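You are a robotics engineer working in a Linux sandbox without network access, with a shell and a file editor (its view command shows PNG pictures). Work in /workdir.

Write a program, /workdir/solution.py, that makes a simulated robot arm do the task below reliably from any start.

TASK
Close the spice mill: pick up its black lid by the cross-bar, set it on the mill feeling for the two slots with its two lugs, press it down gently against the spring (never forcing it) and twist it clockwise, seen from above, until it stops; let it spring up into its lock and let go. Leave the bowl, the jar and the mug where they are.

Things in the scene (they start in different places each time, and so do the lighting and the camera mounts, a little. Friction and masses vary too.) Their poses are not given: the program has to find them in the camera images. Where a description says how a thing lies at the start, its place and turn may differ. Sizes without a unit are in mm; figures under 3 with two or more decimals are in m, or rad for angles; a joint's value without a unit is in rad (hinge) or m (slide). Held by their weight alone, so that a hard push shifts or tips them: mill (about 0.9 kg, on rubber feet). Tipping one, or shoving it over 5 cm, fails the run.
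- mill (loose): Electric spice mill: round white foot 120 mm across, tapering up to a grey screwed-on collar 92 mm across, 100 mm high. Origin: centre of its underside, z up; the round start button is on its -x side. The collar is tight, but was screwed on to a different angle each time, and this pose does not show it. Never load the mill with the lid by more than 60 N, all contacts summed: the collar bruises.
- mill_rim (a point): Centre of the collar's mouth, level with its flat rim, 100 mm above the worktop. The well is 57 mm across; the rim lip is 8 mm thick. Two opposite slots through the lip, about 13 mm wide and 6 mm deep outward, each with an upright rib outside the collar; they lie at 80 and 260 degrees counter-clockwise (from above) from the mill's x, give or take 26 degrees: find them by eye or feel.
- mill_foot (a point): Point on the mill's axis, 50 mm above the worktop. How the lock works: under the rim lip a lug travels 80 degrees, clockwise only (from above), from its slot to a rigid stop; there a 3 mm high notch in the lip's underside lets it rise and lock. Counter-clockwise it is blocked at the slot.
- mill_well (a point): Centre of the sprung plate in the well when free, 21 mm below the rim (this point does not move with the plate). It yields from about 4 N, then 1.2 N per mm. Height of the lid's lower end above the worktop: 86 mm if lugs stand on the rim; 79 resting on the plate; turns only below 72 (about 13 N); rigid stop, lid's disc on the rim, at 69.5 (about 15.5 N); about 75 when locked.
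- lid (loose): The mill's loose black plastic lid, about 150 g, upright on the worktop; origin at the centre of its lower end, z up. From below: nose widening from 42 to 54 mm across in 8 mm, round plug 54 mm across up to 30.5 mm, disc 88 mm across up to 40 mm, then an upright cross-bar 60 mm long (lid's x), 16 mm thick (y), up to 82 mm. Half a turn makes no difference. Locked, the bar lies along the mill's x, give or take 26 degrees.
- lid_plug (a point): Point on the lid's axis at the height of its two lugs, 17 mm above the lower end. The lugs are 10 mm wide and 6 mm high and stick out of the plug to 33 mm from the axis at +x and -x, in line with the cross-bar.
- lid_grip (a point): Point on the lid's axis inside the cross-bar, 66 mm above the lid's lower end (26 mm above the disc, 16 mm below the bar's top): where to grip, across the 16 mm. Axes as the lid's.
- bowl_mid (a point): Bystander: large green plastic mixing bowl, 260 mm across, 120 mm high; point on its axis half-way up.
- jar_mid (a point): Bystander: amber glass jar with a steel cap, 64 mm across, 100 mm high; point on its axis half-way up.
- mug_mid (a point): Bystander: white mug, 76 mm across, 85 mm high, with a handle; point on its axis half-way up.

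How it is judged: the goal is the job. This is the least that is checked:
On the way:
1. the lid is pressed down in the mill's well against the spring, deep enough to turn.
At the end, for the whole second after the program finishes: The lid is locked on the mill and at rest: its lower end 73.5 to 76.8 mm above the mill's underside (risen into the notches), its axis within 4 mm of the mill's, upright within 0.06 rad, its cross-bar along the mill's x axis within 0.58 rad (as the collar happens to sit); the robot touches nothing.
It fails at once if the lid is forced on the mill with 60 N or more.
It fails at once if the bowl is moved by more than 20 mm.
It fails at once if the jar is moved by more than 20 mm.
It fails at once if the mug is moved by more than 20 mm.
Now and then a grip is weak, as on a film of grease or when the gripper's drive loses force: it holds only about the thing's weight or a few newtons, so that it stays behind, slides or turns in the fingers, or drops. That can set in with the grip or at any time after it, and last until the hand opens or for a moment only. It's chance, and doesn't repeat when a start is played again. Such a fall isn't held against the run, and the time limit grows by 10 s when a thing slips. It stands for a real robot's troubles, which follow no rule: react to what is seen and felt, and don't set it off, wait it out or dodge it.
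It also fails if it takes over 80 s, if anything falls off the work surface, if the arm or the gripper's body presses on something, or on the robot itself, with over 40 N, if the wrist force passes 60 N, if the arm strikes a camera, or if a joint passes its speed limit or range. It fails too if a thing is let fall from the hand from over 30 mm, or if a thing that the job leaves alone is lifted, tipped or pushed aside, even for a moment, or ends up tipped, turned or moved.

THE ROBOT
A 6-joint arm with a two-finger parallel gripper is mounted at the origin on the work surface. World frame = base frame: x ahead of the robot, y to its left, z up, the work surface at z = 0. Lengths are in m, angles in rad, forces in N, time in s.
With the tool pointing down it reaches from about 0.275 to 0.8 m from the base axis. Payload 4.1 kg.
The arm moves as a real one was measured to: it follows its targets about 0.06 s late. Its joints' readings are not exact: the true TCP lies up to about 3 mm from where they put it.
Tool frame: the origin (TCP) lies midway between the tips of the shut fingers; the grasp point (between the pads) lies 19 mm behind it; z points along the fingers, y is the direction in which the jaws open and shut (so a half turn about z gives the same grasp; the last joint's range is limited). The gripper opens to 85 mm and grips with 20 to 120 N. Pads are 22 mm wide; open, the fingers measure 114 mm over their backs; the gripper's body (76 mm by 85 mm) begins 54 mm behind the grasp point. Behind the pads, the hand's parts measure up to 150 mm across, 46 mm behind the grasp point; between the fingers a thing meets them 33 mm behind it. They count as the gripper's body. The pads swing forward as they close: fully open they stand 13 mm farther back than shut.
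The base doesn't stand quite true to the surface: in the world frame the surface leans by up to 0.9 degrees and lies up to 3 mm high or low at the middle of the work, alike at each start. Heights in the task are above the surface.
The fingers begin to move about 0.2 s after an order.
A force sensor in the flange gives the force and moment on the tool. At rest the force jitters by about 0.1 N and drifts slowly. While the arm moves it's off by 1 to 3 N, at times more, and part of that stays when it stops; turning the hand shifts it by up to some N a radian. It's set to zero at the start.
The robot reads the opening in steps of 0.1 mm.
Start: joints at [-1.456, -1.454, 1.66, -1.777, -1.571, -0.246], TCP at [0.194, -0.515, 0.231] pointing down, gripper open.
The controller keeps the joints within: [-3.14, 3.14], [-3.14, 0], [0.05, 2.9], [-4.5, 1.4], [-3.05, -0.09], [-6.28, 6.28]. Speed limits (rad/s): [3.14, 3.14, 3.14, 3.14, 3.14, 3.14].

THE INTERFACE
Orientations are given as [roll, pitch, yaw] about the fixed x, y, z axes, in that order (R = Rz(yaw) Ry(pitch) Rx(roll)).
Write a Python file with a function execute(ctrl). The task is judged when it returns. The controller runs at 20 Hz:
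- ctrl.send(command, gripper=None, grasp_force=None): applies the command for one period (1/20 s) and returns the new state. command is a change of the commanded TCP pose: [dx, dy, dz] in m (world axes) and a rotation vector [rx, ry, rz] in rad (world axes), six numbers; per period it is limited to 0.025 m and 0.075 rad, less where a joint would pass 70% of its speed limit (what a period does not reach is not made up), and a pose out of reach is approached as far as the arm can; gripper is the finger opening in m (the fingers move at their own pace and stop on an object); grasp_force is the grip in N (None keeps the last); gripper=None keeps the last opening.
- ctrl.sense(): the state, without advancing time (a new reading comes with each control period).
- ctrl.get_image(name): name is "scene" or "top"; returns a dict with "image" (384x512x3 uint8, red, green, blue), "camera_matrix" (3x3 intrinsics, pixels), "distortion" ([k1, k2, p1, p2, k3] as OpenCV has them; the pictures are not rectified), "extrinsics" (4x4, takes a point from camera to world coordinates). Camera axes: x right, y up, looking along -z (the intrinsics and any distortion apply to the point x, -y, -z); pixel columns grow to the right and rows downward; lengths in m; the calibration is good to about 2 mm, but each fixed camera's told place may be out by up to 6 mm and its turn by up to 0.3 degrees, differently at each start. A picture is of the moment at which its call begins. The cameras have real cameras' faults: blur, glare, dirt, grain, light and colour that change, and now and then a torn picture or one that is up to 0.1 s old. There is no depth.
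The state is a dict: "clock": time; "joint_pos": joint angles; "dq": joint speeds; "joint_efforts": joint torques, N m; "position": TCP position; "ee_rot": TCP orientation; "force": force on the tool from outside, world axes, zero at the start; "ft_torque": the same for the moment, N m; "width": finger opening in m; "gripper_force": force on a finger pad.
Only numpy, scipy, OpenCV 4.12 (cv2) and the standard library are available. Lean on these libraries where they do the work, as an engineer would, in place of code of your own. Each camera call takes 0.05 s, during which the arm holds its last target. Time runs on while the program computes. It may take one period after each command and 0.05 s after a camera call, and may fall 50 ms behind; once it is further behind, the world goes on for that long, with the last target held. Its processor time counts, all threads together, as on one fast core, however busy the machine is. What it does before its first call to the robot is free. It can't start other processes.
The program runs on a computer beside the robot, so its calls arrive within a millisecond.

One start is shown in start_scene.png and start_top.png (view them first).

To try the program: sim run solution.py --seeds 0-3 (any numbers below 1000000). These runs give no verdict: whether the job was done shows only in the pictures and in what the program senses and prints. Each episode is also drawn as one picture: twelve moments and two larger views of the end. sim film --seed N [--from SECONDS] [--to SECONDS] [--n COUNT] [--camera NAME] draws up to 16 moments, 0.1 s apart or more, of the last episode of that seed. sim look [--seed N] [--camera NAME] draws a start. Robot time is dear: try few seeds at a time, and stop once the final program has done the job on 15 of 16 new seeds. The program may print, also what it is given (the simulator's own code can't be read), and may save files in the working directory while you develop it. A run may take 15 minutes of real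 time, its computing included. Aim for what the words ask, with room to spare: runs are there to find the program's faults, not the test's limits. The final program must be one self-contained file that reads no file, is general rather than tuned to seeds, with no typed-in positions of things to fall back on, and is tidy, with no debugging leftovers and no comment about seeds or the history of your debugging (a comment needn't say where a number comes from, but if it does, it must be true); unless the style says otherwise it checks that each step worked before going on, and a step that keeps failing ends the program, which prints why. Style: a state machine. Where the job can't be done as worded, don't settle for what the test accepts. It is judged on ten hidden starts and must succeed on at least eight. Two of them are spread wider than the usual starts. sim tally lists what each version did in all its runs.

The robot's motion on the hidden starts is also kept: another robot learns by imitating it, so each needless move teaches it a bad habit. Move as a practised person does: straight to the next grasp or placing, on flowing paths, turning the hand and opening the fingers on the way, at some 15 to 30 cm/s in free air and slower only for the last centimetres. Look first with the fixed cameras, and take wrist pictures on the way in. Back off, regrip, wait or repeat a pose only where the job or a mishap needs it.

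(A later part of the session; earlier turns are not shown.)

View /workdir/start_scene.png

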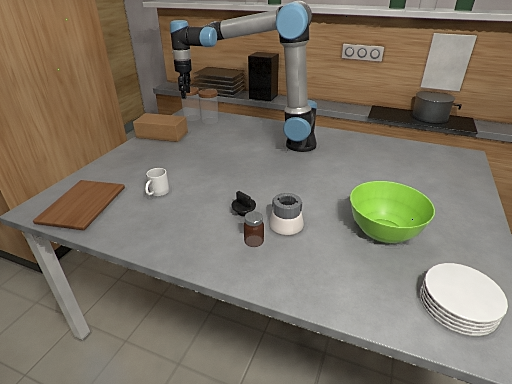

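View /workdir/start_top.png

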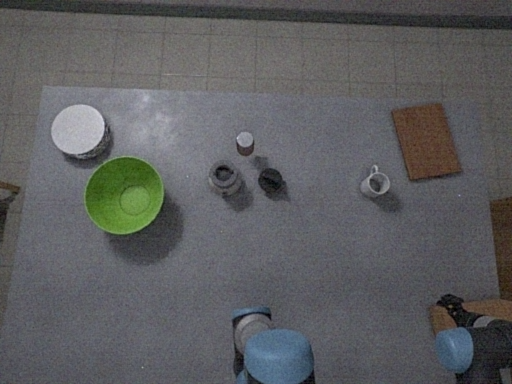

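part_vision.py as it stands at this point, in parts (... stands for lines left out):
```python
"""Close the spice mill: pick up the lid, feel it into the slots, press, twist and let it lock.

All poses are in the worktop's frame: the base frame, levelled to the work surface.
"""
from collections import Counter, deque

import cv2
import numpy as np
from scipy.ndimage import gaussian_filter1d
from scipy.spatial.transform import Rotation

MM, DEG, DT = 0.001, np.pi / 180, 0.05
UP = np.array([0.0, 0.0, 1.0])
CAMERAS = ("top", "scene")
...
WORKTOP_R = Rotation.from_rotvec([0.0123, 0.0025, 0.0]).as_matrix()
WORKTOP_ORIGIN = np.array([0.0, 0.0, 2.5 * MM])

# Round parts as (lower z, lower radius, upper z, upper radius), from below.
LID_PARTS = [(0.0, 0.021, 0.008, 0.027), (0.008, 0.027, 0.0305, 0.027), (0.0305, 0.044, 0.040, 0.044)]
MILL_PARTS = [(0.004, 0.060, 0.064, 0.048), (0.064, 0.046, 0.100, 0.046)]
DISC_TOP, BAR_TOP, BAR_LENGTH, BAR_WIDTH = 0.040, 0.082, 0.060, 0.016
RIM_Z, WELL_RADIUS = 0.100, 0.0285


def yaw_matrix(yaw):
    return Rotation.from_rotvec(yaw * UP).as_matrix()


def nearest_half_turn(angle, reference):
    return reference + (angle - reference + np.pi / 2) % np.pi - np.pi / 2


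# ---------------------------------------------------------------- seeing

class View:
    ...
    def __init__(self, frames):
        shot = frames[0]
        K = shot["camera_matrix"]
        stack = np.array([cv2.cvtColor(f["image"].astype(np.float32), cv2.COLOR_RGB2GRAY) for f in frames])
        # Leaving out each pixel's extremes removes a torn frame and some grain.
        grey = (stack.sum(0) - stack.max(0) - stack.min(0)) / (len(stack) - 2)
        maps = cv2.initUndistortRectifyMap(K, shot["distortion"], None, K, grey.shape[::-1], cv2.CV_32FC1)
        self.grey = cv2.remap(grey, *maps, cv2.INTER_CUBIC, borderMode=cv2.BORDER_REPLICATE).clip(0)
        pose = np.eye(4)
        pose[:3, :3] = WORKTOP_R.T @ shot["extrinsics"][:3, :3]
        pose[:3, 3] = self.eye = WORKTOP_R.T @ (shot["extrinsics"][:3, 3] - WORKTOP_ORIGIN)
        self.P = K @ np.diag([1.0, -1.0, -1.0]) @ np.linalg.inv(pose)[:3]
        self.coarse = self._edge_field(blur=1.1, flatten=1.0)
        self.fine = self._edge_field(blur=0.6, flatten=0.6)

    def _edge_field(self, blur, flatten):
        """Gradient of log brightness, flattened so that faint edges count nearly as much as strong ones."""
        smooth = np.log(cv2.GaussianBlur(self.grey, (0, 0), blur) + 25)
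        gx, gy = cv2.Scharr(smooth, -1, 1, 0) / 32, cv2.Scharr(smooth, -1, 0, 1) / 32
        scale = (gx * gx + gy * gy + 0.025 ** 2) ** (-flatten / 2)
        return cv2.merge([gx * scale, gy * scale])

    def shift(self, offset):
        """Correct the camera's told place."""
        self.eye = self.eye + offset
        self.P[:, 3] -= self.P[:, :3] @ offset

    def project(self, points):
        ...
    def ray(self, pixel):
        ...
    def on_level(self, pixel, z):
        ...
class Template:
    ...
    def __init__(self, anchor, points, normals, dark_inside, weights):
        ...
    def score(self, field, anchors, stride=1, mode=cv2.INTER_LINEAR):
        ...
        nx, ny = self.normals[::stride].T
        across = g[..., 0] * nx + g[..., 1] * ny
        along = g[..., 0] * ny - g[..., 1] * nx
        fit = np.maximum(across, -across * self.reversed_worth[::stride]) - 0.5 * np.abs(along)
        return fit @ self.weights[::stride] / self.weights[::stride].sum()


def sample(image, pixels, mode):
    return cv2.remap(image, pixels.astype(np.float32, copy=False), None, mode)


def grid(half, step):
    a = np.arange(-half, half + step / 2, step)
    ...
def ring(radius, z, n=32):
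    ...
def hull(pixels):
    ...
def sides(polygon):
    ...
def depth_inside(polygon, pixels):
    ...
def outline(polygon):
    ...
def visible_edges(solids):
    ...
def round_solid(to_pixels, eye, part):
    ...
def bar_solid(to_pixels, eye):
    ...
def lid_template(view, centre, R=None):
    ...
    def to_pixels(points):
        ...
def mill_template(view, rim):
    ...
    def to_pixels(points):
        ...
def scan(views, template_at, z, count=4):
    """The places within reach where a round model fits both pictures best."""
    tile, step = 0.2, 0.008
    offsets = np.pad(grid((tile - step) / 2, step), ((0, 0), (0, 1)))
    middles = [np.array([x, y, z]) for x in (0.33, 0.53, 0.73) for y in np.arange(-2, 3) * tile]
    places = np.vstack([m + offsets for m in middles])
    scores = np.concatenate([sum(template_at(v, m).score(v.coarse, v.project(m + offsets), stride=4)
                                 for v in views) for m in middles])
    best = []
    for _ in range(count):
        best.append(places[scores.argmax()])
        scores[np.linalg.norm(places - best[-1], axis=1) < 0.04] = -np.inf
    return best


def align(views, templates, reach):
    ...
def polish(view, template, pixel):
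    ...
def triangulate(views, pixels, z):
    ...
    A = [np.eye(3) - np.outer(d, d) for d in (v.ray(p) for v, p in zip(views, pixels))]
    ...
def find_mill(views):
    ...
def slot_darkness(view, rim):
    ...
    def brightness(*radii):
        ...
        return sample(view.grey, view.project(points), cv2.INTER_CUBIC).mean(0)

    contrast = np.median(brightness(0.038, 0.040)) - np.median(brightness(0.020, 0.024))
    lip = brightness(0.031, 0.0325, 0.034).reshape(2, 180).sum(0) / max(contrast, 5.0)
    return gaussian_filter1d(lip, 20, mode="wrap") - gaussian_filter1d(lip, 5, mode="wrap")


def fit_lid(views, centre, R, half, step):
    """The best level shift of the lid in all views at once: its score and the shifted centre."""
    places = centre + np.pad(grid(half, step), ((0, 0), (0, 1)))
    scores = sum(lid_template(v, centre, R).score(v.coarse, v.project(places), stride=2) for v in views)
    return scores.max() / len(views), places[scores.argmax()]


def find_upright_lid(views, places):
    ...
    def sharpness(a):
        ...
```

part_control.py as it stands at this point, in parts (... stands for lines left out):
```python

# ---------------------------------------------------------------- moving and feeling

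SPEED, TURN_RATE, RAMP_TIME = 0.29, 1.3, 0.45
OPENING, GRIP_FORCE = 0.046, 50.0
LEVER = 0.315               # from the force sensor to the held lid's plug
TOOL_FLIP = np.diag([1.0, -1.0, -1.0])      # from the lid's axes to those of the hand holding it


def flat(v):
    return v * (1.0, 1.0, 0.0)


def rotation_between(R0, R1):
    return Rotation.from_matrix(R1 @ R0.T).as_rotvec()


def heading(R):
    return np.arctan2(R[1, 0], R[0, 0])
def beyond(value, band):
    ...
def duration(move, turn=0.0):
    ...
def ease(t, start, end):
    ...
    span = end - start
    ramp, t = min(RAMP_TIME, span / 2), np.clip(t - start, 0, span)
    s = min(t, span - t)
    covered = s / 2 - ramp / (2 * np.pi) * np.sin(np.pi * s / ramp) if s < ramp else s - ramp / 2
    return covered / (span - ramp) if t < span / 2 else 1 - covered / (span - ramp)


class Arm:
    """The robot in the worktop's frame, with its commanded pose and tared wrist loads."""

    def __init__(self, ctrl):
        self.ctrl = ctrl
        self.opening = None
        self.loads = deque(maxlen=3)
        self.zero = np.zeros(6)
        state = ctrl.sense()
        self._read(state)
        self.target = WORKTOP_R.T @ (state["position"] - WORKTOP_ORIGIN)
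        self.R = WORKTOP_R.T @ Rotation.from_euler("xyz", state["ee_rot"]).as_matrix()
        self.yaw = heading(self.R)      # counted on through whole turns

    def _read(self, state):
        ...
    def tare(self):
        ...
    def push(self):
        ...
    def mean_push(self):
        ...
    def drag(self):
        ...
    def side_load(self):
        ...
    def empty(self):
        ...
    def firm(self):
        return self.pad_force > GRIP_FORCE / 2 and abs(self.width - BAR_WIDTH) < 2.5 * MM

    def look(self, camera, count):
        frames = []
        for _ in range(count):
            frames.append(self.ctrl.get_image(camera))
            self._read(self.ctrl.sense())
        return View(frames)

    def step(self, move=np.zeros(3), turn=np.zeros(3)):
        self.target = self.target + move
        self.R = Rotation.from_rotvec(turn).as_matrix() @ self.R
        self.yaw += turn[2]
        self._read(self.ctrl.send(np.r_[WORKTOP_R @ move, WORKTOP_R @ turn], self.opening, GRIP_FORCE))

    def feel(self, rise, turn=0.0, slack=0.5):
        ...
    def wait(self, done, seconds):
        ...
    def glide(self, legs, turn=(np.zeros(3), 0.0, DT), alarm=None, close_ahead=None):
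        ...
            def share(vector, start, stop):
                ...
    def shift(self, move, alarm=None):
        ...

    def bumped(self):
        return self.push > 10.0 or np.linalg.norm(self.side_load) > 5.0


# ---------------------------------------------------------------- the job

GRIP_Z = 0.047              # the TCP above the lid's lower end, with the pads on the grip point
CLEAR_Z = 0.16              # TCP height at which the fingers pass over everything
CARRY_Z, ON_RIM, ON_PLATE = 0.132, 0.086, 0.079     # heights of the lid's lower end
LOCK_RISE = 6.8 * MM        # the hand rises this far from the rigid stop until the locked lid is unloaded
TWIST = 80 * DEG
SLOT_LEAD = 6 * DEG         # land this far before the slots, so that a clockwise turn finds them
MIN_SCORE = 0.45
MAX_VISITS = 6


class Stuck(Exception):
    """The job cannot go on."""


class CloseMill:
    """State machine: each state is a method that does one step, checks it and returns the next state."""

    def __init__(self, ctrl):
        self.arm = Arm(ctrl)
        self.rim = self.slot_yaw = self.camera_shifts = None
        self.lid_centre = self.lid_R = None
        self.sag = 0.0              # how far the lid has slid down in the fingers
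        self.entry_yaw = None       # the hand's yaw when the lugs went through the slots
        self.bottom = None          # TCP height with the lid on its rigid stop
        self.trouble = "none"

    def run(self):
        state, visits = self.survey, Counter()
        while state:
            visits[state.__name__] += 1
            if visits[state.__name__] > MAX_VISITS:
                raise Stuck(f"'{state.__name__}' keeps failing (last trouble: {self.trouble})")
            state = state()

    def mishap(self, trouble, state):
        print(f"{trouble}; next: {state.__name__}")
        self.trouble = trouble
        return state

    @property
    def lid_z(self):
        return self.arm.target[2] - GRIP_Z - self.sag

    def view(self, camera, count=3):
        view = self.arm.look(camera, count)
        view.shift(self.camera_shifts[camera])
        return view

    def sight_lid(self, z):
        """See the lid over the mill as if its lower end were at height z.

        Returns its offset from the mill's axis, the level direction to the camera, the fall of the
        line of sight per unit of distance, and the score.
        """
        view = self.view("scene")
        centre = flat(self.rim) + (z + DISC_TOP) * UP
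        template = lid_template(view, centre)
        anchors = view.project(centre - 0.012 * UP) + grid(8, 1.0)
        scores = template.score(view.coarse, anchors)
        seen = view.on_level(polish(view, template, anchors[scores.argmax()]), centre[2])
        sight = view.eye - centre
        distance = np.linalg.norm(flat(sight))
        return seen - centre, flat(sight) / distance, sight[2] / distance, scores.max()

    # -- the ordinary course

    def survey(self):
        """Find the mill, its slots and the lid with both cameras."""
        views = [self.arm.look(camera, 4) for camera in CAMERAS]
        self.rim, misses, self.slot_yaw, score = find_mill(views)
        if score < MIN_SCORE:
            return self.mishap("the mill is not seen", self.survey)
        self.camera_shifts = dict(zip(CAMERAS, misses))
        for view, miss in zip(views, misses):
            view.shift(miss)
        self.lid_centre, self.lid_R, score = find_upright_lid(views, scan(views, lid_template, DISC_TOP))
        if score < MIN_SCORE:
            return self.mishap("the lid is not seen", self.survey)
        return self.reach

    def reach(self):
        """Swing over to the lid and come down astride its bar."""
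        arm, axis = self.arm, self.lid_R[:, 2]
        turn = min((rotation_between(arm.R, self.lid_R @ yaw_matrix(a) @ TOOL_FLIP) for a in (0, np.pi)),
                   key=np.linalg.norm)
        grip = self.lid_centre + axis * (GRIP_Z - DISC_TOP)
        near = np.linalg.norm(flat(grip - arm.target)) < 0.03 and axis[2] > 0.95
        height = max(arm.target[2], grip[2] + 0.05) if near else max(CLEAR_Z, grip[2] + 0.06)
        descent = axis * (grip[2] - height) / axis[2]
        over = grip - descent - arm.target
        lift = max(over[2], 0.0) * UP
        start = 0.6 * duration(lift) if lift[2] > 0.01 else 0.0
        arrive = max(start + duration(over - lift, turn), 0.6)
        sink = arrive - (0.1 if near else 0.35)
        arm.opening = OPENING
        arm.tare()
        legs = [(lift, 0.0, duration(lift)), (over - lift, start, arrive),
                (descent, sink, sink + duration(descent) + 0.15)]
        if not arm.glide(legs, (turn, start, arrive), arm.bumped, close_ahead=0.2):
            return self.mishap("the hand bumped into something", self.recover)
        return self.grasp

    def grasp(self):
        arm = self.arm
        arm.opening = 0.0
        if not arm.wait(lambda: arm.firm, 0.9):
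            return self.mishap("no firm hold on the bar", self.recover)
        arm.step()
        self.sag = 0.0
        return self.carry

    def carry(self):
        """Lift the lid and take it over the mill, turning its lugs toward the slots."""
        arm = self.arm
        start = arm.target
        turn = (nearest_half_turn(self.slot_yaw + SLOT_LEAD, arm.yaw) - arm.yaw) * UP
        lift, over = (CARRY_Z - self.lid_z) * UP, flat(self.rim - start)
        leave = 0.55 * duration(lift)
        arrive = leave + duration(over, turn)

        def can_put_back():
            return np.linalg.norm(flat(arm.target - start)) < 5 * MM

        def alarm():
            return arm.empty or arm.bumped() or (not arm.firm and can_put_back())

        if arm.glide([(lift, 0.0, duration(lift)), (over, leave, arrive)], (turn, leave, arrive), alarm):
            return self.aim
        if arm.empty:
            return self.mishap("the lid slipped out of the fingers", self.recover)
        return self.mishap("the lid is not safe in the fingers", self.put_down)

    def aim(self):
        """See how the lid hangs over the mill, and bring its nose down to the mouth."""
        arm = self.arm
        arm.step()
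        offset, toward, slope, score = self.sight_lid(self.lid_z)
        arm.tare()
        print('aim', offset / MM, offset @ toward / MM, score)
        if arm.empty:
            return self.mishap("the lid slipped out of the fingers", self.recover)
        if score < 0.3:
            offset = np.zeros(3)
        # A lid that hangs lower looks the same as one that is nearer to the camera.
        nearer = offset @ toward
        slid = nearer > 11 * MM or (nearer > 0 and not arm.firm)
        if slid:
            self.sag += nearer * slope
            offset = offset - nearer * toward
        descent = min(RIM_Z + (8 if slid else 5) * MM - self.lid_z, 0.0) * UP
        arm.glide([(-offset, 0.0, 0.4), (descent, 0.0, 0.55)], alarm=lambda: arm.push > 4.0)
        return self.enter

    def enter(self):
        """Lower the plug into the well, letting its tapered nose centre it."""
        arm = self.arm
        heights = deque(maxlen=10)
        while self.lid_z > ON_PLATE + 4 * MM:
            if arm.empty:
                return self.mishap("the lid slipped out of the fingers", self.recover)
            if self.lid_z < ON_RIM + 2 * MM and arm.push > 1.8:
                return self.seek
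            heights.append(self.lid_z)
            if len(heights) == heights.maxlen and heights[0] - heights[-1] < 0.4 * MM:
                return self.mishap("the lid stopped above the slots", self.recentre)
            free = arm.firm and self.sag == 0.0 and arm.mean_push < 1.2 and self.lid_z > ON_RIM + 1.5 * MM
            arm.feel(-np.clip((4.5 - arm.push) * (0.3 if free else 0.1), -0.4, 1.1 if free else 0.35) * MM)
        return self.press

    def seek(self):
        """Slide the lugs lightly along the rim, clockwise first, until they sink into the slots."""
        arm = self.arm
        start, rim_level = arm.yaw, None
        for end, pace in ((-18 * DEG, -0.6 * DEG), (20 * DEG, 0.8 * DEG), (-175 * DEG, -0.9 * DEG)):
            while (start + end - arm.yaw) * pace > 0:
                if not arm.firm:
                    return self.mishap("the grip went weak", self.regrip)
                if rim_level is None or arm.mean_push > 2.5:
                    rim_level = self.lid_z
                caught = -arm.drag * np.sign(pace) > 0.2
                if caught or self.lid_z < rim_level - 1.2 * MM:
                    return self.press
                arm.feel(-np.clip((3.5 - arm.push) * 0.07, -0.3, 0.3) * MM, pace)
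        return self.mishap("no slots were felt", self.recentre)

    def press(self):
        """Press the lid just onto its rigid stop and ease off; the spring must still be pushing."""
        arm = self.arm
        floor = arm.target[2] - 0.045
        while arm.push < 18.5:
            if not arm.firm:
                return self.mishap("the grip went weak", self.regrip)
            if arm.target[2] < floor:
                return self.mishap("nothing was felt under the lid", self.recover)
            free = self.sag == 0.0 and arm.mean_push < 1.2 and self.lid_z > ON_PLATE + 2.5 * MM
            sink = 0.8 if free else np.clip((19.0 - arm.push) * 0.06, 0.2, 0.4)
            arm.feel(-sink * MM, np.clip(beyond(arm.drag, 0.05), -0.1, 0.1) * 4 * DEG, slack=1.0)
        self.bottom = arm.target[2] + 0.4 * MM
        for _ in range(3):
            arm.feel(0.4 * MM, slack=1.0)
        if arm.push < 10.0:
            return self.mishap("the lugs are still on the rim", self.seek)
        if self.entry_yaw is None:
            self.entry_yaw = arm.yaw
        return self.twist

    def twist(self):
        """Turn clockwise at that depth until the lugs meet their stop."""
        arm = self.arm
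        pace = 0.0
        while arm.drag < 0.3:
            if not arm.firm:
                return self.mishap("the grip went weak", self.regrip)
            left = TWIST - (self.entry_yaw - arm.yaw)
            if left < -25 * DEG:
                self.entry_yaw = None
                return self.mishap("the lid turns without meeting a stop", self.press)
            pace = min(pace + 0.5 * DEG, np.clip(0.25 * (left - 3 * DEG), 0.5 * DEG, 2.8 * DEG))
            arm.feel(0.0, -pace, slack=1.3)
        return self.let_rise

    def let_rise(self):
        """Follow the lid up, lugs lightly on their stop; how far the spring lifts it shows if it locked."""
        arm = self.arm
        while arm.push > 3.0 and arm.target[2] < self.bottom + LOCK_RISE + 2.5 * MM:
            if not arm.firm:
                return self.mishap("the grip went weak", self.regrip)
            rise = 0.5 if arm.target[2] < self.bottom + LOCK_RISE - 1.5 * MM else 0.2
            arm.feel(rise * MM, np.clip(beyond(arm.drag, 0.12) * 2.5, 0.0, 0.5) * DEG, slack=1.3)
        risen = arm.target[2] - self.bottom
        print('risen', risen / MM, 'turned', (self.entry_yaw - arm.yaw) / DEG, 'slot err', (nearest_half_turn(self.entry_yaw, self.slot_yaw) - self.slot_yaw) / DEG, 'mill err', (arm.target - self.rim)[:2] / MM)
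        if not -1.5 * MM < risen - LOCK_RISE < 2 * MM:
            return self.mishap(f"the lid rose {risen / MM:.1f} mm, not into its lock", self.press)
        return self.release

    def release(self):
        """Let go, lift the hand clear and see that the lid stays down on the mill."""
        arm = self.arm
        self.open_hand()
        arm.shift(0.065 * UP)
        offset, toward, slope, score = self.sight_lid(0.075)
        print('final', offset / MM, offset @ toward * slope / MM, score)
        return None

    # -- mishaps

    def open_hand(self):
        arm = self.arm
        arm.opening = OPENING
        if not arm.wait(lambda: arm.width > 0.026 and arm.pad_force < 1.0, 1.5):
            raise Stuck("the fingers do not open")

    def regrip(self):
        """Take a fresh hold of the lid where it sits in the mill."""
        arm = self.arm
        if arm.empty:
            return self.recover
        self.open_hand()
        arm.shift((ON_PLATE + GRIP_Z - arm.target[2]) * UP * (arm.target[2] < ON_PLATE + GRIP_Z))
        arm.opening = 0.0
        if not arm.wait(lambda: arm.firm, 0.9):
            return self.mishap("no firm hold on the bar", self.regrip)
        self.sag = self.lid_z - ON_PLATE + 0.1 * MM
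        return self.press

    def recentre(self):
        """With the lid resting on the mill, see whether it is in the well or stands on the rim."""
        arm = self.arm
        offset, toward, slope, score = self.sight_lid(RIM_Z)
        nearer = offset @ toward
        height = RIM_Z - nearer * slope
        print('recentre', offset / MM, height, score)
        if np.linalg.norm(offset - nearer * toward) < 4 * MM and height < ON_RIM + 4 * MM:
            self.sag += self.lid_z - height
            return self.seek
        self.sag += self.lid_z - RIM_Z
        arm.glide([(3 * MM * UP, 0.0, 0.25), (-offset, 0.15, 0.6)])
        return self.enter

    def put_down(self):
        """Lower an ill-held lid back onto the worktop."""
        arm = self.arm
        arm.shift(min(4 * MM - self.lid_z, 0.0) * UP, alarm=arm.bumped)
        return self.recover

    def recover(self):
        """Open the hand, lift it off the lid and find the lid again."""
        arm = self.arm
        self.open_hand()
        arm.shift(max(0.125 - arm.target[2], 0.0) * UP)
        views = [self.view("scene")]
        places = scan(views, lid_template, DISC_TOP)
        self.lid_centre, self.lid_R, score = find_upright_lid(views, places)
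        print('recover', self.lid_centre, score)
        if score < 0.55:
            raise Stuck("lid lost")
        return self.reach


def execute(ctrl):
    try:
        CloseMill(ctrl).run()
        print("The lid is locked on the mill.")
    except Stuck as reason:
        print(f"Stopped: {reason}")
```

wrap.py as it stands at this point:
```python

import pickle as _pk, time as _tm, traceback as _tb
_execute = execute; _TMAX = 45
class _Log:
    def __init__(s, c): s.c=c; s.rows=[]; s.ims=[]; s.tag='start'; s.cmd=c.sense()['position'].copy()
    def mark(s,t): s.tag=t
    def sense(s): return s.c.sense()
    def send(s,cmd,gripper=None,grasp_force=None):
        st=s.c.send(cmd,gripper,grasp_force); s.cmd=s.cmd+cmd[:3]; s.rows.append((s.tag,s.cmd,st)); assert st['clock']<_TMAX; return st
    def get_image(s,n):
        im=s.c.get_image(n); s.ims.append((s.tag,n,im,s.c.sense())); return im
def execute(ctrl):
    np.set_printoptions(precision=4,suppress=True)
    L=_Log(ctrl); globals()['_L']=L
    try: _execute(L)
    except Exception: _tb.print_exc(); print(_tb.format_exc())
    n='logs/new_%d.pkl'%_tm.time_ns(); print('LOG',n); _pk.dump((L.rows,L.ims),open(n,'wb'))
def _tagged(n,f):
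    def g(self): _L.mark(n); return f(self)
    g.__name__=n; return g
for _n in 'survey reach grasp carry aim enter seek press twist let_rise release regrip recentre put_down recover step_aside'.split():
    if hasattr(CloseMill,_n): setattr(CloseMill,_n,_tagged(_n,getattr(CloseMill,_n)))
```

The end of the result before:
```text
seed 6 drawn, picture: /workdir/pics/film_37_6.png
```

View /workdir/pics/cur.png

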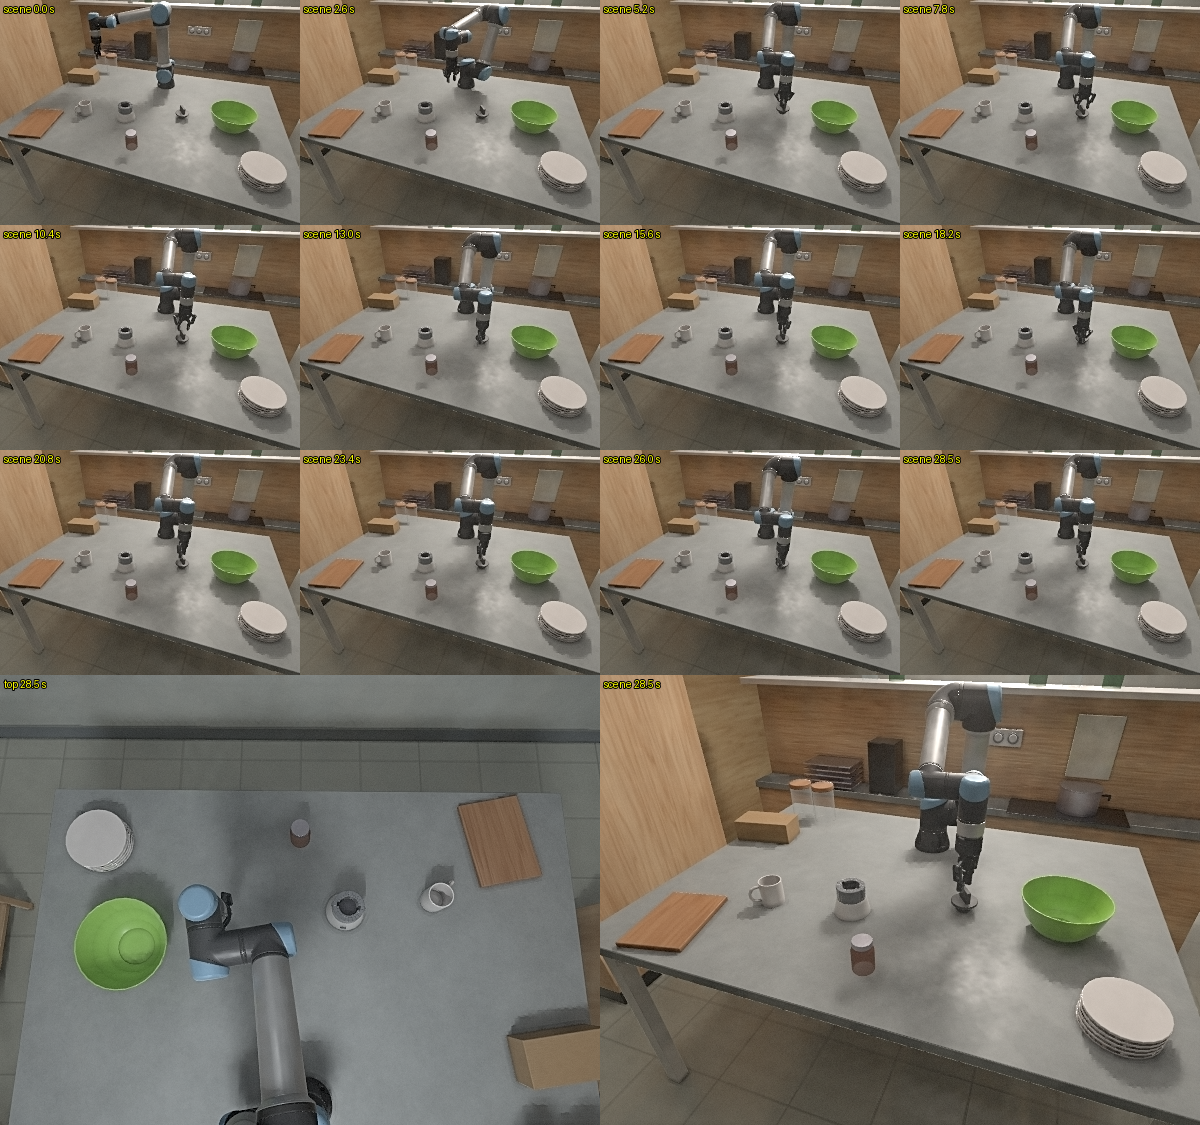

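```bash
cd /workdir; mkdir -p keep; cp logs/r*.pkl keep/; python3 - <<'E'
import pickle,itertools
for sd in range(16):
    rows,_=pickle.load(open(f'logs/r{sd}.pkl','rb'))
    g=[(r[2]['clock'],r[2]['gripper_force']) for r in rows if r[0] in('carry','aim','enter','seek','press','twist','let_rise')]
    print(sd,round(min(x[1] for x in g),1),round(max(x[1] for x in g),1),[round(t,1) for t,f in g if f<45][:1],end=' | ')
E
cat > tune.py <<'E'
import pickle,sys,glob
import part_vision as pv
from part_vision import *
np.set_printoptions(precision=1,suppress=True,linewidth=200)
W=lambda p:WORKTOP_R.T@(p-WORKTOP_ORIGIN)
D=[]
for sd in range(16):
    if sd==6: continue
    rows,ims=pickle.load(open(f'keep/r{sd}.pkl','rb'))
    V=[View([i[2] for i in ims[:8] if i[1]==n]) for n in('top','scene')]
    rim,miss,_,_=find_mill(V);V[1].shift(miss[1])
    fr=[i for i in ims if i[0]=='aim'][:3];v=View([i[2] for i in fr]);v.shift(miss[1])
    tcp=W(fr[-1][3]['position']);ent=W([r for r in rows if r[0]=='press'][-1][2]['position'])
    D.append((V[1],v,rim,tcp,ent))
def field(v,gam,blur,fl):
    g=cv2.GaussianBlur(((v.grey+10)/128)**gam,(0,0),blur)
    gx,gy=cv2.Scharr(g,-1,1,0)/32/gam,cv2.Scharr(g,-1,0,1)/32/gam
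    s=(gx*gx+gy*gy+.02**2)**(-fl/2);return cv2.merge([gx*s,gy*s])
def run(gam,blur,fl,shr,v_=False):
    E=[];T=[]
    for v0,v,rim,tcp,ent in D:
        v0.fine=field(v0,gam,blur,fl);v.fine=field(v,gam,blur,fl)
        t=mill_template(v0,rim);r=v0.on_level(polish(v0,t,t.anchor),.1)
        c=tcp+UP*(.04-.047);t=lid_template(v,c);(p,),_=align([v],[t],5)
        t.offsets=t.offsets-shr*t.normals*(t.reversed_worth<1)[:,None]
        s=v.on_level(polish(v,t,p),c[2])
        u=(v.eye-c)*[1,1,0];u/=np.linalg.norm(u);B=np.array([u,np.cross(UP,u)])
        E.append(B@((s-r)-(tcp-ent))*1e3);T.append(B@(tcp-ent)*1e3)
    E=np.array(E)
    if v_: print(E.T,'\ntrue',np.array(T).T)
    return E.mean(0),E.std(0)
print();print(run(.1,.6,.6,0,True))
for gam in(.1,1,2):
  for blur in(.6,1.):
    for fl in(0,.5):
      print(gam,blur,fl,[run(gam,blur,fl,s) for s in(0,.3)])
E
python3 tune.py
```

```text
0 49.4 52.4 [] | 1 48.6 51.5 [] | 2 48.6 51.7 [] | 3 48.7 51.8 [] | 4 49.6 52.5 [] | 5 49.3 52.0 [] | 6 24.2 48.9 [4.9] | 7 34.3 49.1 [4.3] | 8 49.1 51.9 [] | 9 48.5 52.9 [] | 10 48.6 51.4 [] | 11 48.8 51.7 [] | 12 48.7 51.9 [] | 13 49.3 52.3 [] | 14 49.1 52.2 [] | 15 48.4 52.2 [] | 
[[-1.5 -0.1 -1.6 -4.5 -0.6 -6.9 -7.4 -0.5 -0.7 -2.6  2.3 -3.5 -2.6  0.5 -1.2]
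 [ 0.1 -1.2 -0.3  0.3  1.4 -0.2  1.  -0.2  0.9  0.5  0.8  2.5  1.7  1.4 -0.8]] 
true [[-1.4  4.3  1.4  0.2 -6.1 -1.6 -6.  -0.   2.2  0.6 -4.4  1.9  5.   1.1 -5.5]
 [ 1.8  8.9  1.6  1.1  2.   0.5 -1.5 -2.6 -2.3  4.   2.1  0.6  3.7 -1.4 -1. ]]
(array([-2.1,  0.5]), array([2.5, 1. ]))
0.1 0.6 0 [(array([-0.6,  0.6]), array([1.1, 1.2])), (array([0.7, 0.5]), array([1.4, 1.2]))]
0.1 0.6 0.5 [(array([-1.7,  0.5]), array([1.7, 0.9])), (array([-0.3,  0.6]), array([2. , 0.9]))]
0.1 1.0 0 [(array([-1.2,  0.2]), array([1.3, 1.1])), (array([0.3, 0.1]), array([1.4, 1.2]))]
0.1 1.0 0.5 [(array([-2.6,  0.4]), array([1.9, 1. ])), (array([-0.8,  0.3]), array([1.3, 1.2]))]
1 0.6 0 [(array([-0.4,  0.4]), array([1.2, 0.8])), (array([0.8, 0.3]), array([1.3, 0.7]))]
1 0.6 0.5 [(array([-1.5,  0.4]), array([2.4, 0.8])), (array([-0. ,  0.1]), array([2.2, 0.9]))]
1 1.0 0 [(array([-0.8,  0.4]), array([1.8, 0.8])), (array([0.7, 0.4]), array([1.7, 0.8]))]
1 1.0 0.5 [(array([-1.2,  0.3]), array([1.9, 0.9])), (array([0.2, 0.3]), array([1.9, 0.9]))]
2 0.6 0 [(array([-0.5,  0.3]), array([1.9, 0.6])), (array([0.9, 0.3]), array([1.6, 0.6]))]
2 0.6 0.5 [(array([-0.4,  0.3]), array([2.1, 0.8])), (array([0.8, 0.3]), array([1.8, 0.7]))]
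2 1.0 0 [(array([-0.2,  0.3]), array([2. , 0.8])), (array([0.9, 0.3]), array([1.3, 0.7]))]
2 1.0 0.5 [(array([-0.9,  0.4]), array([2.5, 0.8])), (array([0.5, 0.4]), array([2.1, 0.8]))]
```

```bash
cd /workdir; python3 - <<'E'
s=open('part_vision.py').read()
a=s.index('        self.coarse = self._edge_field');b=s.index('    def shift(')
s=s[:a]+'''        # For finding things, faint edges count nearly as much as strong ones; for measuring, as they are.
        slope = gradient(np.log(cv2.GaussianBlur(self.grey, (0, 0), 1.1) + 25))
        self.coarse = slope / np.sqrt(slope[..., :1] ** 2 + slope[..., 1:] ** 2 + 0.025 ** 2)
        self.fine = gradient(cv2.GaussianBlur(self.grey, (0, 0), 0.6))

'''+s[b:]
s=s.replace('''def sample(image''','''def gradient(image):
    return cv2.merge([cv2.Scharr(image, -1, 1, 0), cv2.Scharr(image, -1, 0, 1)]) / 32


def sample(image''')
a=s.index('def fit_lid')
s=s[:a]+'''LidPose = namedtuple("LidPose", "score centre R")       # centre: the middle of the disc's top


def fit_lid(views, centre, R, half, step, levels=(0.0,), stride=2):
    """The lid's best place, for one orientation, on a grid about a centre and in all views at once."""
    level_grid = np.pad(grid(half, step), ((0, 0), (0, 1)))
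    places = np.vstack([centre + level_grid + z * UP for z in levels])
    scores = sum(lid_template(v, centre, R).score(v.coarse, v.project(places), stride) for v in views)
    return LidPose(scores.max() / len(views), places[scores.argmax()], R)


def best(poses):
    return max(poses, key=lambda pose: pose.score)


def refine_lid(views, pose, turn_axes, levels=(0.0,)):
    """Climb to the best fit, turning the lid about the given axes of its own in ever smaller steps."""
    pose = fit_lid(views, pose.centre, pose.R, 6 * MM, 1.5 * MM, levels, stride=1)
    for step in np.array([8, 4, 4, 2]) * DEG:
        for axis in turn_axes:
            turned = [pose.R @ Rotation.from_rotvec(way * step * axis).as_matrix() for way in (-1, 1)]
            pose = best([pose] + [fit_lid(views, pose.centre, R, 3 * MM, 1.5 * MM, levels, stride=1) for R in turned])
    return pose


def find_upright_lid(views):
    """The lid standing on the worktop, anywhere within reach."""
    centre = best(fit_lid(views, p, None, 12 * MM, 3 * MM) for p in scan(views, lid_template, DISC_TOP)).centre
    pose = best(fit_lid(views, centre, yaw_matrix(a), 9 * MM, 3 * MM) for a in np.arange(0, 180, 15) * DEG)
    pose = refine_lid(views, pose, [UP])
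    pixels = [polish(v, lid_template(v, pose.centre, pose.R), v.project(pose.centre)) for v in views]
    return pose._replace(centre=triangulate(views, pixels, DISC_TOP))


def leaning(tilt, directions):
    """Orientations of a lid whose axis leans by a tilt, all round and at every turn of its bar."""
    return Rotation.from_euler("ZYZ", [(way, tilt, roll) for way in np.arange(directions) * 2 * np.pi / directions
                                       for roll in np.arange(0, 180, 30) * DEG]).as_matrix()


def find_fallen_lid(views, fell_at, rim):
    """The lid after a fall: upright, tipped over near where it fell, or caught on the mill."""
    poses = [find_upright_lid(views)]
    for tilt, z in TIPPED:
        rough = [fit_lid(views, flat(fell_at) + z * UP, R, 0.16, 8 * MM, stride=4) for R in leaning(tilt, 16)]
        rough.sort(key=lambda pose: -pose.score)
        poses.append(refine_lid(views, best(fit_lid(views, p.centre, p.R, 8 * MM, 2 * MM) for p in rough[:12]), np.eye(3)))
    if np.linalg.norm(flat(fell_at - rim)) < 0.1:
        turns = np.concatenate([leaning(0.0, 1), leaning(14 * DEG, 6), leaning(30 * DEG, 10)])
        pose = best(fit_lid(views, rim + 0.03 * UP, R, 28 * MM, 4 * MM, np.arange(-10, 11, 5) * MM, 4) for R in turns)
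        poses.append(refine_lid(views, pose, np.eye(3), np.array([-1.5, 0.0, 1.5]) * MM))
    print([(round(float(p.score),2),p.centre,p.R[:,2]) for p in poses])
    return best(poses)

'''
s=s.replace("from collections import Counter, deque","from collections import Counter, deque, namedtuple")
s=s.replace("RIM_Z, WELL_RADIUS = 0.100, 0.0285\n","""RIM_Z, WELL_RADIUS = 0.100, 0.0285
# How a tipped lid can rest, on nose and disc or on disc and bar: (tilt of its axis, height of its disc's top).
TIPPED = [(53 * DEG, 0.041), (125 * DEG, 0.036)]


def flat(v):
    return v * (1.0, 1.0, 0.0)
""")
s=s.replace("    best = []\n","    found = []\n").replace("best.append(places","found.append(places").replace("places - best[-1]","places - found[-1]").replace("    return best\n","    return found\n")
open('part_vision.py','w').write(s)

s=open('part_control.py').read()
s=s.replace('''def flat(v):
    return v * (1.0, 1.0, 0.0)


''','')
a=s.index('        state = ctrl.sense()');b=s.index('    def _read')
s=s[:a]+'''        self.R, self.yaw = TOOL_FLIP, 0.0       # the yaw is counted on through whole turns
        self._stand_still()

    def _stand_still(self):
        """Read the robot at rest, and take its pose as the commanded one."""
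        state = self.ctrl.sense()
        self._read(state)
        self.target = WORKTOP_R.T @ (state["position"] - WORKTOP_ORIGIN)
        self._orient(WORKTOP_R.T @ Rotation.from_euler("xyz", state["ee_rot"]).as_matrix())

    def _orient(self, R):
        self.yaw += (heading(R) - heading(self.R) + np.pi) % (2 * np.pi) - np.pi
        self.R = R

'''+s[b:]
s=s.replace("            self._read(self.ctrl.sense())\n","            self._stand_still()\n")
s=s.replace('''        self.R = Rotation.from_rotvec(turn).as_matrix() @ self.R
        self.yaw += turn[2]
''','''        self._orient(Rotation.from_rotvec(turn).as_matrix() @ self.R)
''')
s=s.replace("self.pad_force > GRIP_FORCE / 2","self.pad_force > 0.85 * GRIP_FORCE")
s=s.replace("return self.push > 10.0 or","return abs(self.push) > 9.0 or")
s=s.replace('''class Arm:''','''def swing(origin, move, start, end):
    """Legs for a move, bowed outward if the straight line would pass too near the robot's base."""
    line = flat(origin + np.linspace(0, 1, 11)[:, None] * move)
    nearest = min(line[2:-2], key=np.linalg.norm)
    bow = nearest * max(INNER_REACH / np.linalg.norm(nearest) - 1, 0.0)
    middle = (start + end) / 2
    return [(move, start, end), (bow, start, middle), (-bow, middle, end)]


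class Arm:''')
s=s.replace("OPENING, GRIP_FORCE =","INNER_REACH = 0.33\nOPENING, GRIP_FORCE =")
a=s.index('GRIP_Z = 0.047')
s=s[:a]+'''GRIP_Z = 0.047              # the TCP above the lid's lower end, with the pads on the grip point
CLEAR_Z = 0.16              # TCP height at which the fingers pass over everything
CARRY_Z, ON_RIM, ON_PLATE, LOCKED = 0.132, 0.086, 0.079, 0.075      # heights of the lid's lower end
LOCK_RISE = 6.7 * MM        # the hand's travel from the rigid stop until a locked lid no longer pushes
TWIST = 80 * DEG
SLOT_LEAD = 6 * DEG         # land this far before the slots, so that a clockwise turn finds them
LOWEST_YAW = -150 * DEG     # from here a quarter turn and the twist still fit into the last joint's range
MIN_SCORE = 0.45
MAX_VISITS = 5


class Stuck(Exception):
    """The job cannot go on."""


class CloseMill:
    """State machine: each state is a method that does one step, checks it and returns the next state.

    survey > reach > grasp > carry > aim > enter > seek > press > twist > let_rise > release
    After a mishap: put_back, regrip, recentre, recover or search, and from there back into that course.
    """

    def __init__(self, ctrl):
        self.arm = Arm(ctrl)
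        self.rim = self.slot_yaw = self.camera_shifts = None
        self.lid = None             # where the lid was last seen lying
        self.sag = 0.0              # how far it has slid down in the fingers
        self.height_sure = True     # false once it may have slid: then every approach is slow
        self.entry_yaw = None       # the hand's yaw with the lugs in the slots
        self.bottom = None          # TCP height with the lid on its rigid stop
        self.trouble = "none"

    def run(self):
        state, visits = self.survey, Counter()
        while state:
            visits[state.__name__] += 1
            if visits[state.__name__] > MAX_VISITS:
                raise Stuck(f"'{state.__name__}' keeps failing (last trouble: {self.trouble})")
            state = state()

    def mishap(self, trouble, state):
        print(f"{trouble}; next: {state.__name__}")
        self.trouble = trouble
        self.height_sure = False
        return state

    @property
    def lid_z(self):
        return self.arm.target[2] - GRIP_Z - self.sag

    @property
    def grip_place(self):
        return self.lid.centre + self.lid.R[:, 2] * (GRIP_Z - DISC_TOP)

    def view(self, camera, count=3):
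        view = self.arm.look(camera, count)
        view.shift(self.camera_shifts[camera])
        return view

    def sight_held_lid(self, z):
        """See the lid over the mill as if its lower end were at height z.

        One camera cannot tell a lower lid from a nearer one. Returns the lid's offset from the mill's axis
        across the line of sight, its offset along it, and the drop that would look the same as the latter.
        """
        view = self.view("scene")
        centre = flat(self.rim) + (z + DISC_TOP) * UP
        template = lid_template(view, centre)
        anchors = view.project(centre - 12 * MM * UP) + grid(8, 1.0)
        scores = template.score(view.coarse, anchors)
        if scores.max() < 0.3:
            return np.zeros(3), np.zeros(3), 0.0
        offset = view.on_level(polish(view, template, anchors[scores.argmax()]), centre[2]) - centre
        sight = view.eye - centre
        share = offset @ flat(sight) / (flat(sight) @ flat(sight))
        print('sight', offset / MM, share * sight[2] / MM, scores.max())
        return offset - share * flat(sight), share * flat(sight), share * sight[2]

    def open_hand(self):
        arm = self.arm
        arm.opening = OPENING
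        if not arm.wait(lambda: arm.width > 0.026 and arm.pad_force < 1.0, 2.0):
            raise Stuck("the fingers do not open")

    def close_hand(self):
        self.arm.opening = 0.0
        return self.arm.wait(lambda: self.arm.firm, 0.8)

    # -- the ordinary course

    def survey(self):
        """Find the mill, its slots and the lid, making both cameras agree on the mill."""
        views = [self.arm.look(camera, 4) for camera in CAMERAS]
        self.rim, misses, self.slot_yaw, score = find_mill(views)
        if score < MIN_SCORE:
            return self.mishap("the mill is not seen", self.survey)
        self.camera_shifts = dict(zip(CAMERAS, misses))
        for view, miss in zip(views, misses):
            view.shift(miss)
        self.lid = find_upright_lid(views)
        print('survey', self.rim, self.lid.centre, score, self.lid.score)
        if self.lid.score < MIN_SCORE:
            return self.mishap("the lid is not seen", self.survey)
        return self.reach

    def reach(self):
        """Swing over to the lid and come down astride its bar."""
        arm, axis, grip = self.arm, self.lid.R[:, 2], self.grip_place
        turn = min((rotation_between(arm.R, self.lid.R @ yaw_matrix(a) @ TOOL_FLIP) for a in (0, np.pi)),
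                   key=np.linalg.norm)
        above = np.linalg.norm(flat(grip - arm.target)) < 0.02
        height = arm.target[2] if above else max(CLEAR_Z, grip[2] + 0.075)
        descent = axis * (grip[2] - height) / axis[2]
        over = grip - descent - arm.target
        arrive = duration(over, turn)
        sink = max(arrive - 0.35, 0.0)
        legs = swing(arm.target, over, 0.0, arrive) + [(descent, sink, sink + duration(descent) + 0.15)]
        arm.opening = OPENING
        arm.tare()
        if not arm.glide(legs, (turn, 0.0, arrive), arm.bumped, close_ahead=0.2):
            return self.mishap("the hand bumped into something", self.search)
        return self.grasp

    def grasp(self):
        if not self.close_hand():
            return self.mishap("no firm hold on the bar", self.search if self.arm.empty else self.put_back)
        self.sag, self.entry_yaw = 0.0, None
        in_well = np.linalg.norm(flat(self.lid.centre - self.rim)) < 8 * MM and self.lid_z < ON_RIM + 4 * MM
        if in_well and self.lid.R[2, 2] > np.cos(7 * DEG):
            return self.regrip
        self.height_sure = self.lid.centre[2] == DISC_TOP
        return self.carry

    def carry(self):
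        """Lift the lid and take it over the mill, turning its lugs toward the slots."""
        arm = self.arm
        start = arm.target
        yaw = nearest_half_turn(self.slot_yaw + SLOT_LEAD, max(arm.yaw, LOWEST_YAW))
        turn = rotation_between(arm.R, yaw_matrix(yaw) @ TOOL_FLIP)
        lift, over = (CARRY_Z - self.lid_z) * UP, flat(self.rim - start)
        leave = 0.55 * duration(lift)
        arrive = leave + duration(over, turn)

        def alarm():
            self.height_sure &= arm.firm
            just_lifting = np.linalg.norm(flat(arm.target - start)) < 1 * MM
            return arm.empty or arm.bumped() or (just_lifting and not arm.firm)

        legs = [(lift, 0.0, duration(lift))] + swing(start, over, leave, arrive)
        if arm.glide(legs, (turn, leave, arrive), alarm):
            return self.aim
        if arm.empty:
            return self.mishap("the lid slipped out of the fingers", self.recover)
        if np.linalg.norm(flat(arm.target - start)) < 15 * MM:
            return self.mishap("the lid is not safely held", self.put_back)
        self.sag += 15 * MM
        arm.shift(20 * MM * UP - 10 * MM * over / np.linalg.norm(over))
        return self.mishap("the lid bumped into something", self.carry)

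    def aim(self):
        """See how the lid hangs over the mill, and bring its nose down to the mouth."""
        arm = self.arm
        arm.step()
        across, along, drop = self.sight_held_lid(self.lid_z)
        arm.tare()
        if arm.empty:
            return self.mishap("the lid slipped out of the fingers", self.recover)
        self.height_sure &= drop < 7 * MM
        if not self.height_sure and (drop > 0 or self.sag > 0):
            self.sag, along = self.sag + drop, np.zeros(3)
        descent = min(RIM_Z + (4 if self.height_sure else 9) * MM - self.lid_z, 0.0) * UP
        arm.glide([(-across - along, 0.0, 0.4), (descent, 0.0, 0.55)], alarm=arm.bumped)
        return self.enter

    def enter(self):
        """Lower the plug into the well, letting its tapered nose centre it."""
        arm = self.arm
        heights = deque(maxlen=10)
        while self.lid_z > ON_PLATE + 4 * MM:
            if arm.empty:
                return self.mishap("the lid slipped out of the fingers", self.recover)
            if self.lid_z < ON_RIM + 2 * MM and arm.push > 1.8:
                return self.seek
            heights.append(self.lid_z)
            if len(heights) == heights.maxlen and heights[0] - heights[-1] < 0.4 * MM:
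                return self.mishap("the lid stopped above the slots", self.recentre)
            self.height_sure &= arm.firm
            free = self.height_sure and arm.mean_push < 1.2 and self.lid_z > ON_RIM + 2 * MM
            arm.feel(-np.clip((4.5 - arm.push) * (0.3 if free else 0.12), -0.4, 1.1 if free else 0.45) * MM)
        return self.press if self.height_sure else self.seek

    def seek(self):
        """Slide the lugs lightly along the rim, clockwise first, until they sink into the slots."""
        arm = self.arm
        start, rim_level = arm.yaw, self.lid_z
        for end, pace in ((-18 * DEG, -0.6 * DEG), (170 * DEG, 0.8 * DEG)):
            while (start + end - arm.yaw) * pace > 0:
                if not arm.firm:
                    return self.mishap("the grip went weak", self.regrip)
                if arm.mean_push > 2.5:
                    rim_level = self.lid_z
                if -arm.drag * np.sign(pace) > 0.2 or self.lid_z < rim_level - 1.2 * MM:
                    return self.press
                arm.feel(-np.clip((3.5 - arm.push) * 0.07, -0.3, 0.3) * MM, pace)
        return self.mishap("no slots were felt", self.recentre)

    def press(self):
        """Press the lid just onto its rigid stop and ease off; the spring must still be pushing."""
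        arm = self.arm
        floor = arm.target[2] - 0.045
        while arm.push < 18.5:
            if not arm.firm:
                return self.mishap("the grip went weak", self.regrip)
            if arm.target[2] < floor:
                return self.mishap("nothing was felt under the lid", self.search)
            in_slots = arm.mean_push < 1.2 and self.lid_z > ON_PLATE + 1.5 * MM
            on_spring = 5.0 < arm.mean_push < 11.5 and arm.push < arm.mean_push + 2.0
            brisk = self.height_sure and (in_slots or on_spring)
            sink = 0.75 if brisk else np.clip((19.0 - arm.push) * 0.06, 0.2, 0.4)
            arm.feel(-sink * MM, np.clip(beyond(arm.drag, 0.05), -0.1, 0.1) * 4 * DEG, slack=1.0)
        self.bottom = arm.target[2] + 0.4 * MM
        for _ in range(3):
            arm.feel(0.4 * MM, slack=1.0)
        arm.feel(0.0, slack=1.0)
        if arm.push < 10.0:
            return self.mishap("the lugs are still on the rim", self.seek)
        if self.entry_yaw is None:
            self.entry_yaw = arm.yaw
        return self.twist

    def twist(self):
        """Turn clockwise at that depth, slowing toward the end, until the lugs meet their stop."""
        arm = self.arm
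        pace = 0.0
        while arm.drag < 0.3 and self.entry_yaw - arm.yaw < TWIST + 20 * DEG:
            if not arm.firm:
                return self.mishap("the grip went weak", self.regrip)
            left = TWIST - (self.entry_yaw - arm.yaw)
            pace = min(pace + 0.5 * DEG, np.clip(0.25 * (left - 3 * DEG), 0.5 * DEG, 2.8 * DEG))
            arm.feel(0.0, -pace, slack=1.3)
        return self.let_rise

    def let_rise(self):
        """Follow the lid up, lugs lightly on their stop; how far the spring lifts it shows if it locked."""
        arm = self.arm
        lock_level = self.bottom + LOCK_RISE
        while arm.push > 3.0 and arm.target[2] < lock_level + 2.5 * MM:
            if not arm.firm:
                return self.mishap("the grip went weak", self.regrip)
            rise = 0.5 if arm.target[2] < lock_level - 1.5 * MM else 0.2
            arm.feel(rise * MM, np.clip(beyond(arm.drag, 0.12) * 2.5, 0.0, 0.5) * DEG, slack=1.3)
        print('risen', (arm.target[2]-self.bottom) / MM, 'turned', (self.entry_yaw - arm.yaw) / DEG, 'slot err', (nearest_half_turn(self.entry_yaw, self.slot_yaw) - self.slot_yaw) / DEG)
        if self.entry_yaw - arm.yaw < TWIST / 2 or abs(arm.target[2] - lock_level) > 1.6 * MM:
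            return self.mishap("the lid did not rise into its lock", self.press)
        return self.release

    def release(self):
        """Let go, lift the hand clear and see that the lid stays down on the mill."""
        self.open_hand()
        self.arm.shift(0.065 * UP)
        centre = flat(self.rim) + (LOCKED + DISC_TOP) * UP
        seen = fit_lid([self.view("scene")], centre, yaw_matrix(self.arm.yaw), 6 * MM, 2 * MM)
        print('final', seen.score)
        if seen.score < 0.25:
            raise Stuck("the lid felt locked, but is not seen on the mill")
        return None

    # -- mishaps

    def put_back(self):
        """Lower an ill-held lid to where it lay, and take hold afresh."""
        arm, grip = self.arm, self.grip_place
        while arm.target[2] > grip[2] + 0.5 * MM and arm.push < 3.0:
            if arm.empty:
                return self.recover
            way = grip - arm.target
            arm.step(way * min((1.0 if arm.firm else 3.0) * MM / np.linalg.norm(way), 0.5))
        self.open_hand()
        arm.shift(grip - arm.target)
        return self.grasp

    def regrip(self):
        """Take a fresh hold of the lid where it sits in the mill."""
        arm = self.arm
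        if arm.empty:
            return self.recover
        entered = self.entry_yaw is not None
        self.open_hand()
        level = LOCKED if entered else ON_RIM - 2 * MM
        upright = rotation_between(arm.R, yaw_matrix(arm.yaw) @ TOOL_FLIP)
        move = (level + GRIP_Z - arm.target[2]) * UP
        arm.glide([(move, 0.0, duration(move))], (upright, 0.0, duration(move)))
        if not self.close_hand():
            return self.mishap("no firm hold on the bar", self.regrip)
        self.sag, self.height_sure = 0.0, False
        return self.press if entered else self.seek

    def recentre(self):
        """With the lid resting on the mill, see whether it is in the well or stands on the rim."""
        across, along, drop = self.sight_held_lid(RIM_Z)
        if np.linalg.norm(across) < 5 * MM and RIM_Z - drop < ON_RIM + 5 * MM:
            self.sag += self.lid_z - (RIM_Z - drop)
            return self.seek
        self.sag += self.lid_z - RIM_Z
        self.arm.glide([((RIM_Z + 3 * MM - self.lid_z) * UP, 0.0, 0.25), (-across - along, 0.15, 0.6)])
        return self.enter

    def recover(self):
        """The hand is empty: if the lid has only stayed behind, go straight back for it."""
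        arm = self.arm
        self.open_hand()
        if np.linalg.norm(flat(arm.target - self.grip_place)) > 15 * MM:
            return self.search
        arm.shift(max(self.grip_place[2] + 0.085 - arm.target[2], 0.0) * UP)
        views = [self.view("scene")]
        seen = refine_lid(views, self.lid, [UP])
        print('recover', seen.score, seen.centre - self.lid.centre)
        if seen.score < MIN_SCORE + 0.05:
            return self.search
        self.lid = seen
        return self.reach

    def search(self):
        """Swing the arm out of the cameras' way and find the lid however it lies."""
        arm = self.arm
        self.open_hand()
        fell_at = arm.target
        lift = max(0.24 - fell_at[2], 0.0) * UP
        aside = flat(yaw_matrix(np.copysign(40 * DEG, fell_at[1])) @ fell_at - fell_at)
        turn = rotation_between(arm.R, yaw_matrix(np.clip(arm.yaw, LOWEST_YAW, -LOWEST_YAW)) @ TOOL_FLIP)
        leave = 0.5 * duration(lift)
        arrive = leave + duration(aside, turn)
        arm.glide([(lift, 0.0, duration(lift)), (aside, leave, arrive)], (turn, leave, arrive))
        for _ in range(3):
            views = [self.view(camera, 4) for camera in CAMERAS]
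            self.lid = find_fallen_lid(views, fell_at, self.rim)
            if self.lid.score >= MIN_SCORE - 0.05:
                break
        else:
            raise Stuck(f"the lid cannot be found ({self.trouble})")
        if self.lid.R[2, 2] < 0.4:
            raise Stuck("the lid lies on its cross-bar, where the fingers cannot take it")
        if self.lid.centre[2] < RIM_Z:
            rim, misses, slot_yaw, score = find_mill(views)
            if score >= MIN_SCORE:
                self.rim, self.slot_yaw = rim, slot_yaw
                for camera, miss in zip(CAMERAS, misses):
                    self.camera_shifts[camera] += miss
        return self.reach


def execute(ctrl):
    try:
        CloseMill(ctrl).run()
        print("The lid is locked on the mill.")
    except Stuck as reason:
        print(f"Stopped: {reason}")
'''
open('part_control.py','w').write(s)
E
sed -i 's/put_down recover step_aside/put_back recover search/; s/_TMAX = 45/_TMAX = 60/' wrap.py
cat > t4.py <<'E'
from part_vision import *
import pickle,time
np.set_printoptions(precision=1,suppress=True,linewidth=200)
for sd in range(16):
    rows,ims=pickle.load(open(f'keep/r{sd}.pkl','rb'))
    t0=time.process_time()
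    V=[View([i[2] for i in ims[:8] if i[1]==n]) for n in('top','scene')]
    rim,miss,sl,sm=find_mill(V);[v.shift(m) for v,m in zip(V,miss)]
    L=find_upright_lid(V);t1=time.process_time()
    g=[r for r in rows if r[0]=='grasp'][0][2]
    ex=''
    if sd!=6:
        ent=[r for r in rows if r[0]=='press'][-1][2]['ee_rot'][2]
        v=View([i[2] for i in ims[-3:]]);v.shift(miss[1]);R=yaw_matrix(rows[-1][2]['ee_rot'][2])
        ex='slot %.1f final %.2f empty %.2f'%(nearest_half_turn(ent-sl,0)/DEG,fit_lid([v],rim+.015*UP,R,.006,.002).score,fit_lid([V[1]],rim+.015*UP,R,.006,.002).score)
    else:
        v=View([i[2] for i in ims if i[0]=='recover'][:3]);v.shift(miss[1]);q=refine_lid([v],L,[UP]);ex=(q.score,(q.centre-L.centre)*1e3)
    print(sd,round(t1-t0,2),'%.2f %.2f'%(sm,L.score),(L.centre-WORKTOP_R.T@g['position'])[:2]*1e3,round(nearest_half_turn(np.arctan2(L.R[1,0],L.R[0,0])-g['ee_rot'][2],0)/DEG),ex)
    if sd in(3,12): t0=time.process_time();find_fallen_lid(V,rim+[0,.05,0],rim);print(time.process_time()-t0)
E
OPENBLAS_NUM_THREADS=1 python3 t4.py
```

```text
0 0.56 0.61 0.78 [0.2 0.4] -1 slot 0.6 final 0.68 empty 0.29
1 0.68 0.76 0.72 [ 0.8 -0.4] 1 slot -0.6 final 0.59 empty 0.25
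2 0.57 0.70 0.78 [ 0.2 -1. ] -14 slot 1.3 final 0.57 empty 0.26
3 0.57 0.72 0.79 [ 0.1 -0.3] 0 slot -0.7 final 0.62 empty 0.24
[(0.79, array([ 0.5, -0.1,  0. ]), array([0., 0., 1.])), (0.49, array([0.5, 0.1, 0. ]), array([0.7, 0.2, 0.6])), (0.49, array([0.6, 0.1, 0. ]), array([ 0.7,  0.3, -0.7])), (0.42, array([0.5, 0.1, 0.1]), array([ 0.4, -0.2,  0.9]))]
6.569728465999999
4 0.7 0.76 0.73 [0.5 0.3] 0 slot -2.8 final 0.63 empty 0.25
5 0.6 0.75 0.58 [0.2 0.1] 5 slot -1.2 final 0.63 empty 0.25
6 0.65 0.73 0.72 [ 0.6 -0.6] -1 (np.float32(0.6512674), array([0., 0., 0.]))
7 0.65 0.77 0.78 [-0.  -0.8] 2 slot -1.0 final 0.63 empty 0.23
8 0.53 0.70 0.76 [-0.   1.2] 1 slot -0.6 final 0.56 empty 0.23
9 0.66 0.76 0.76 [ 0.5 -0.1] 1 slot -1.7 final 0.50 empty 0.22
10 0.48 0.73 0.77 [0.5 0.4] -1 slot -2.2 final 0.64 empty 0.36
11 0.5 0.70 0.74 [0.3 0.8] 3 slot -1.9 final 0.54 empty 0.28
12 0.58 0.74 0.72 [0.9 0.4] 0 slot -4.8 final 0.55 empty 0.24
[(0.72, array([0.5, 0.3, 0. ]), array([0., 0., 1.])), (0.45, array([ 0.5, -0.1,  0. ]), array([-0.3,  0.8,  0.5])), (0.47, array([ 0.5, -0.1,  0. ]), array([ 0.4, -0.6, -0.7])), (0.39, array([ 0.5, -0.1,  0.1]), array([-0.1, -0.5,  0.9]))]
6.768695139999998
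13 0.67 0.76 0.60 [ 0.1 -0.2] 2 slot -1.5 final 0.55 empty 0.20
14 0.7 0.69 0.74 [1.4 0.4] 7 slot -1.6 final 0.54 empty 0.20
15 0.69 0.72 0.65 [ 0.  -0.5] 5 slot -1.2 final 0.60 empty 0.24
```

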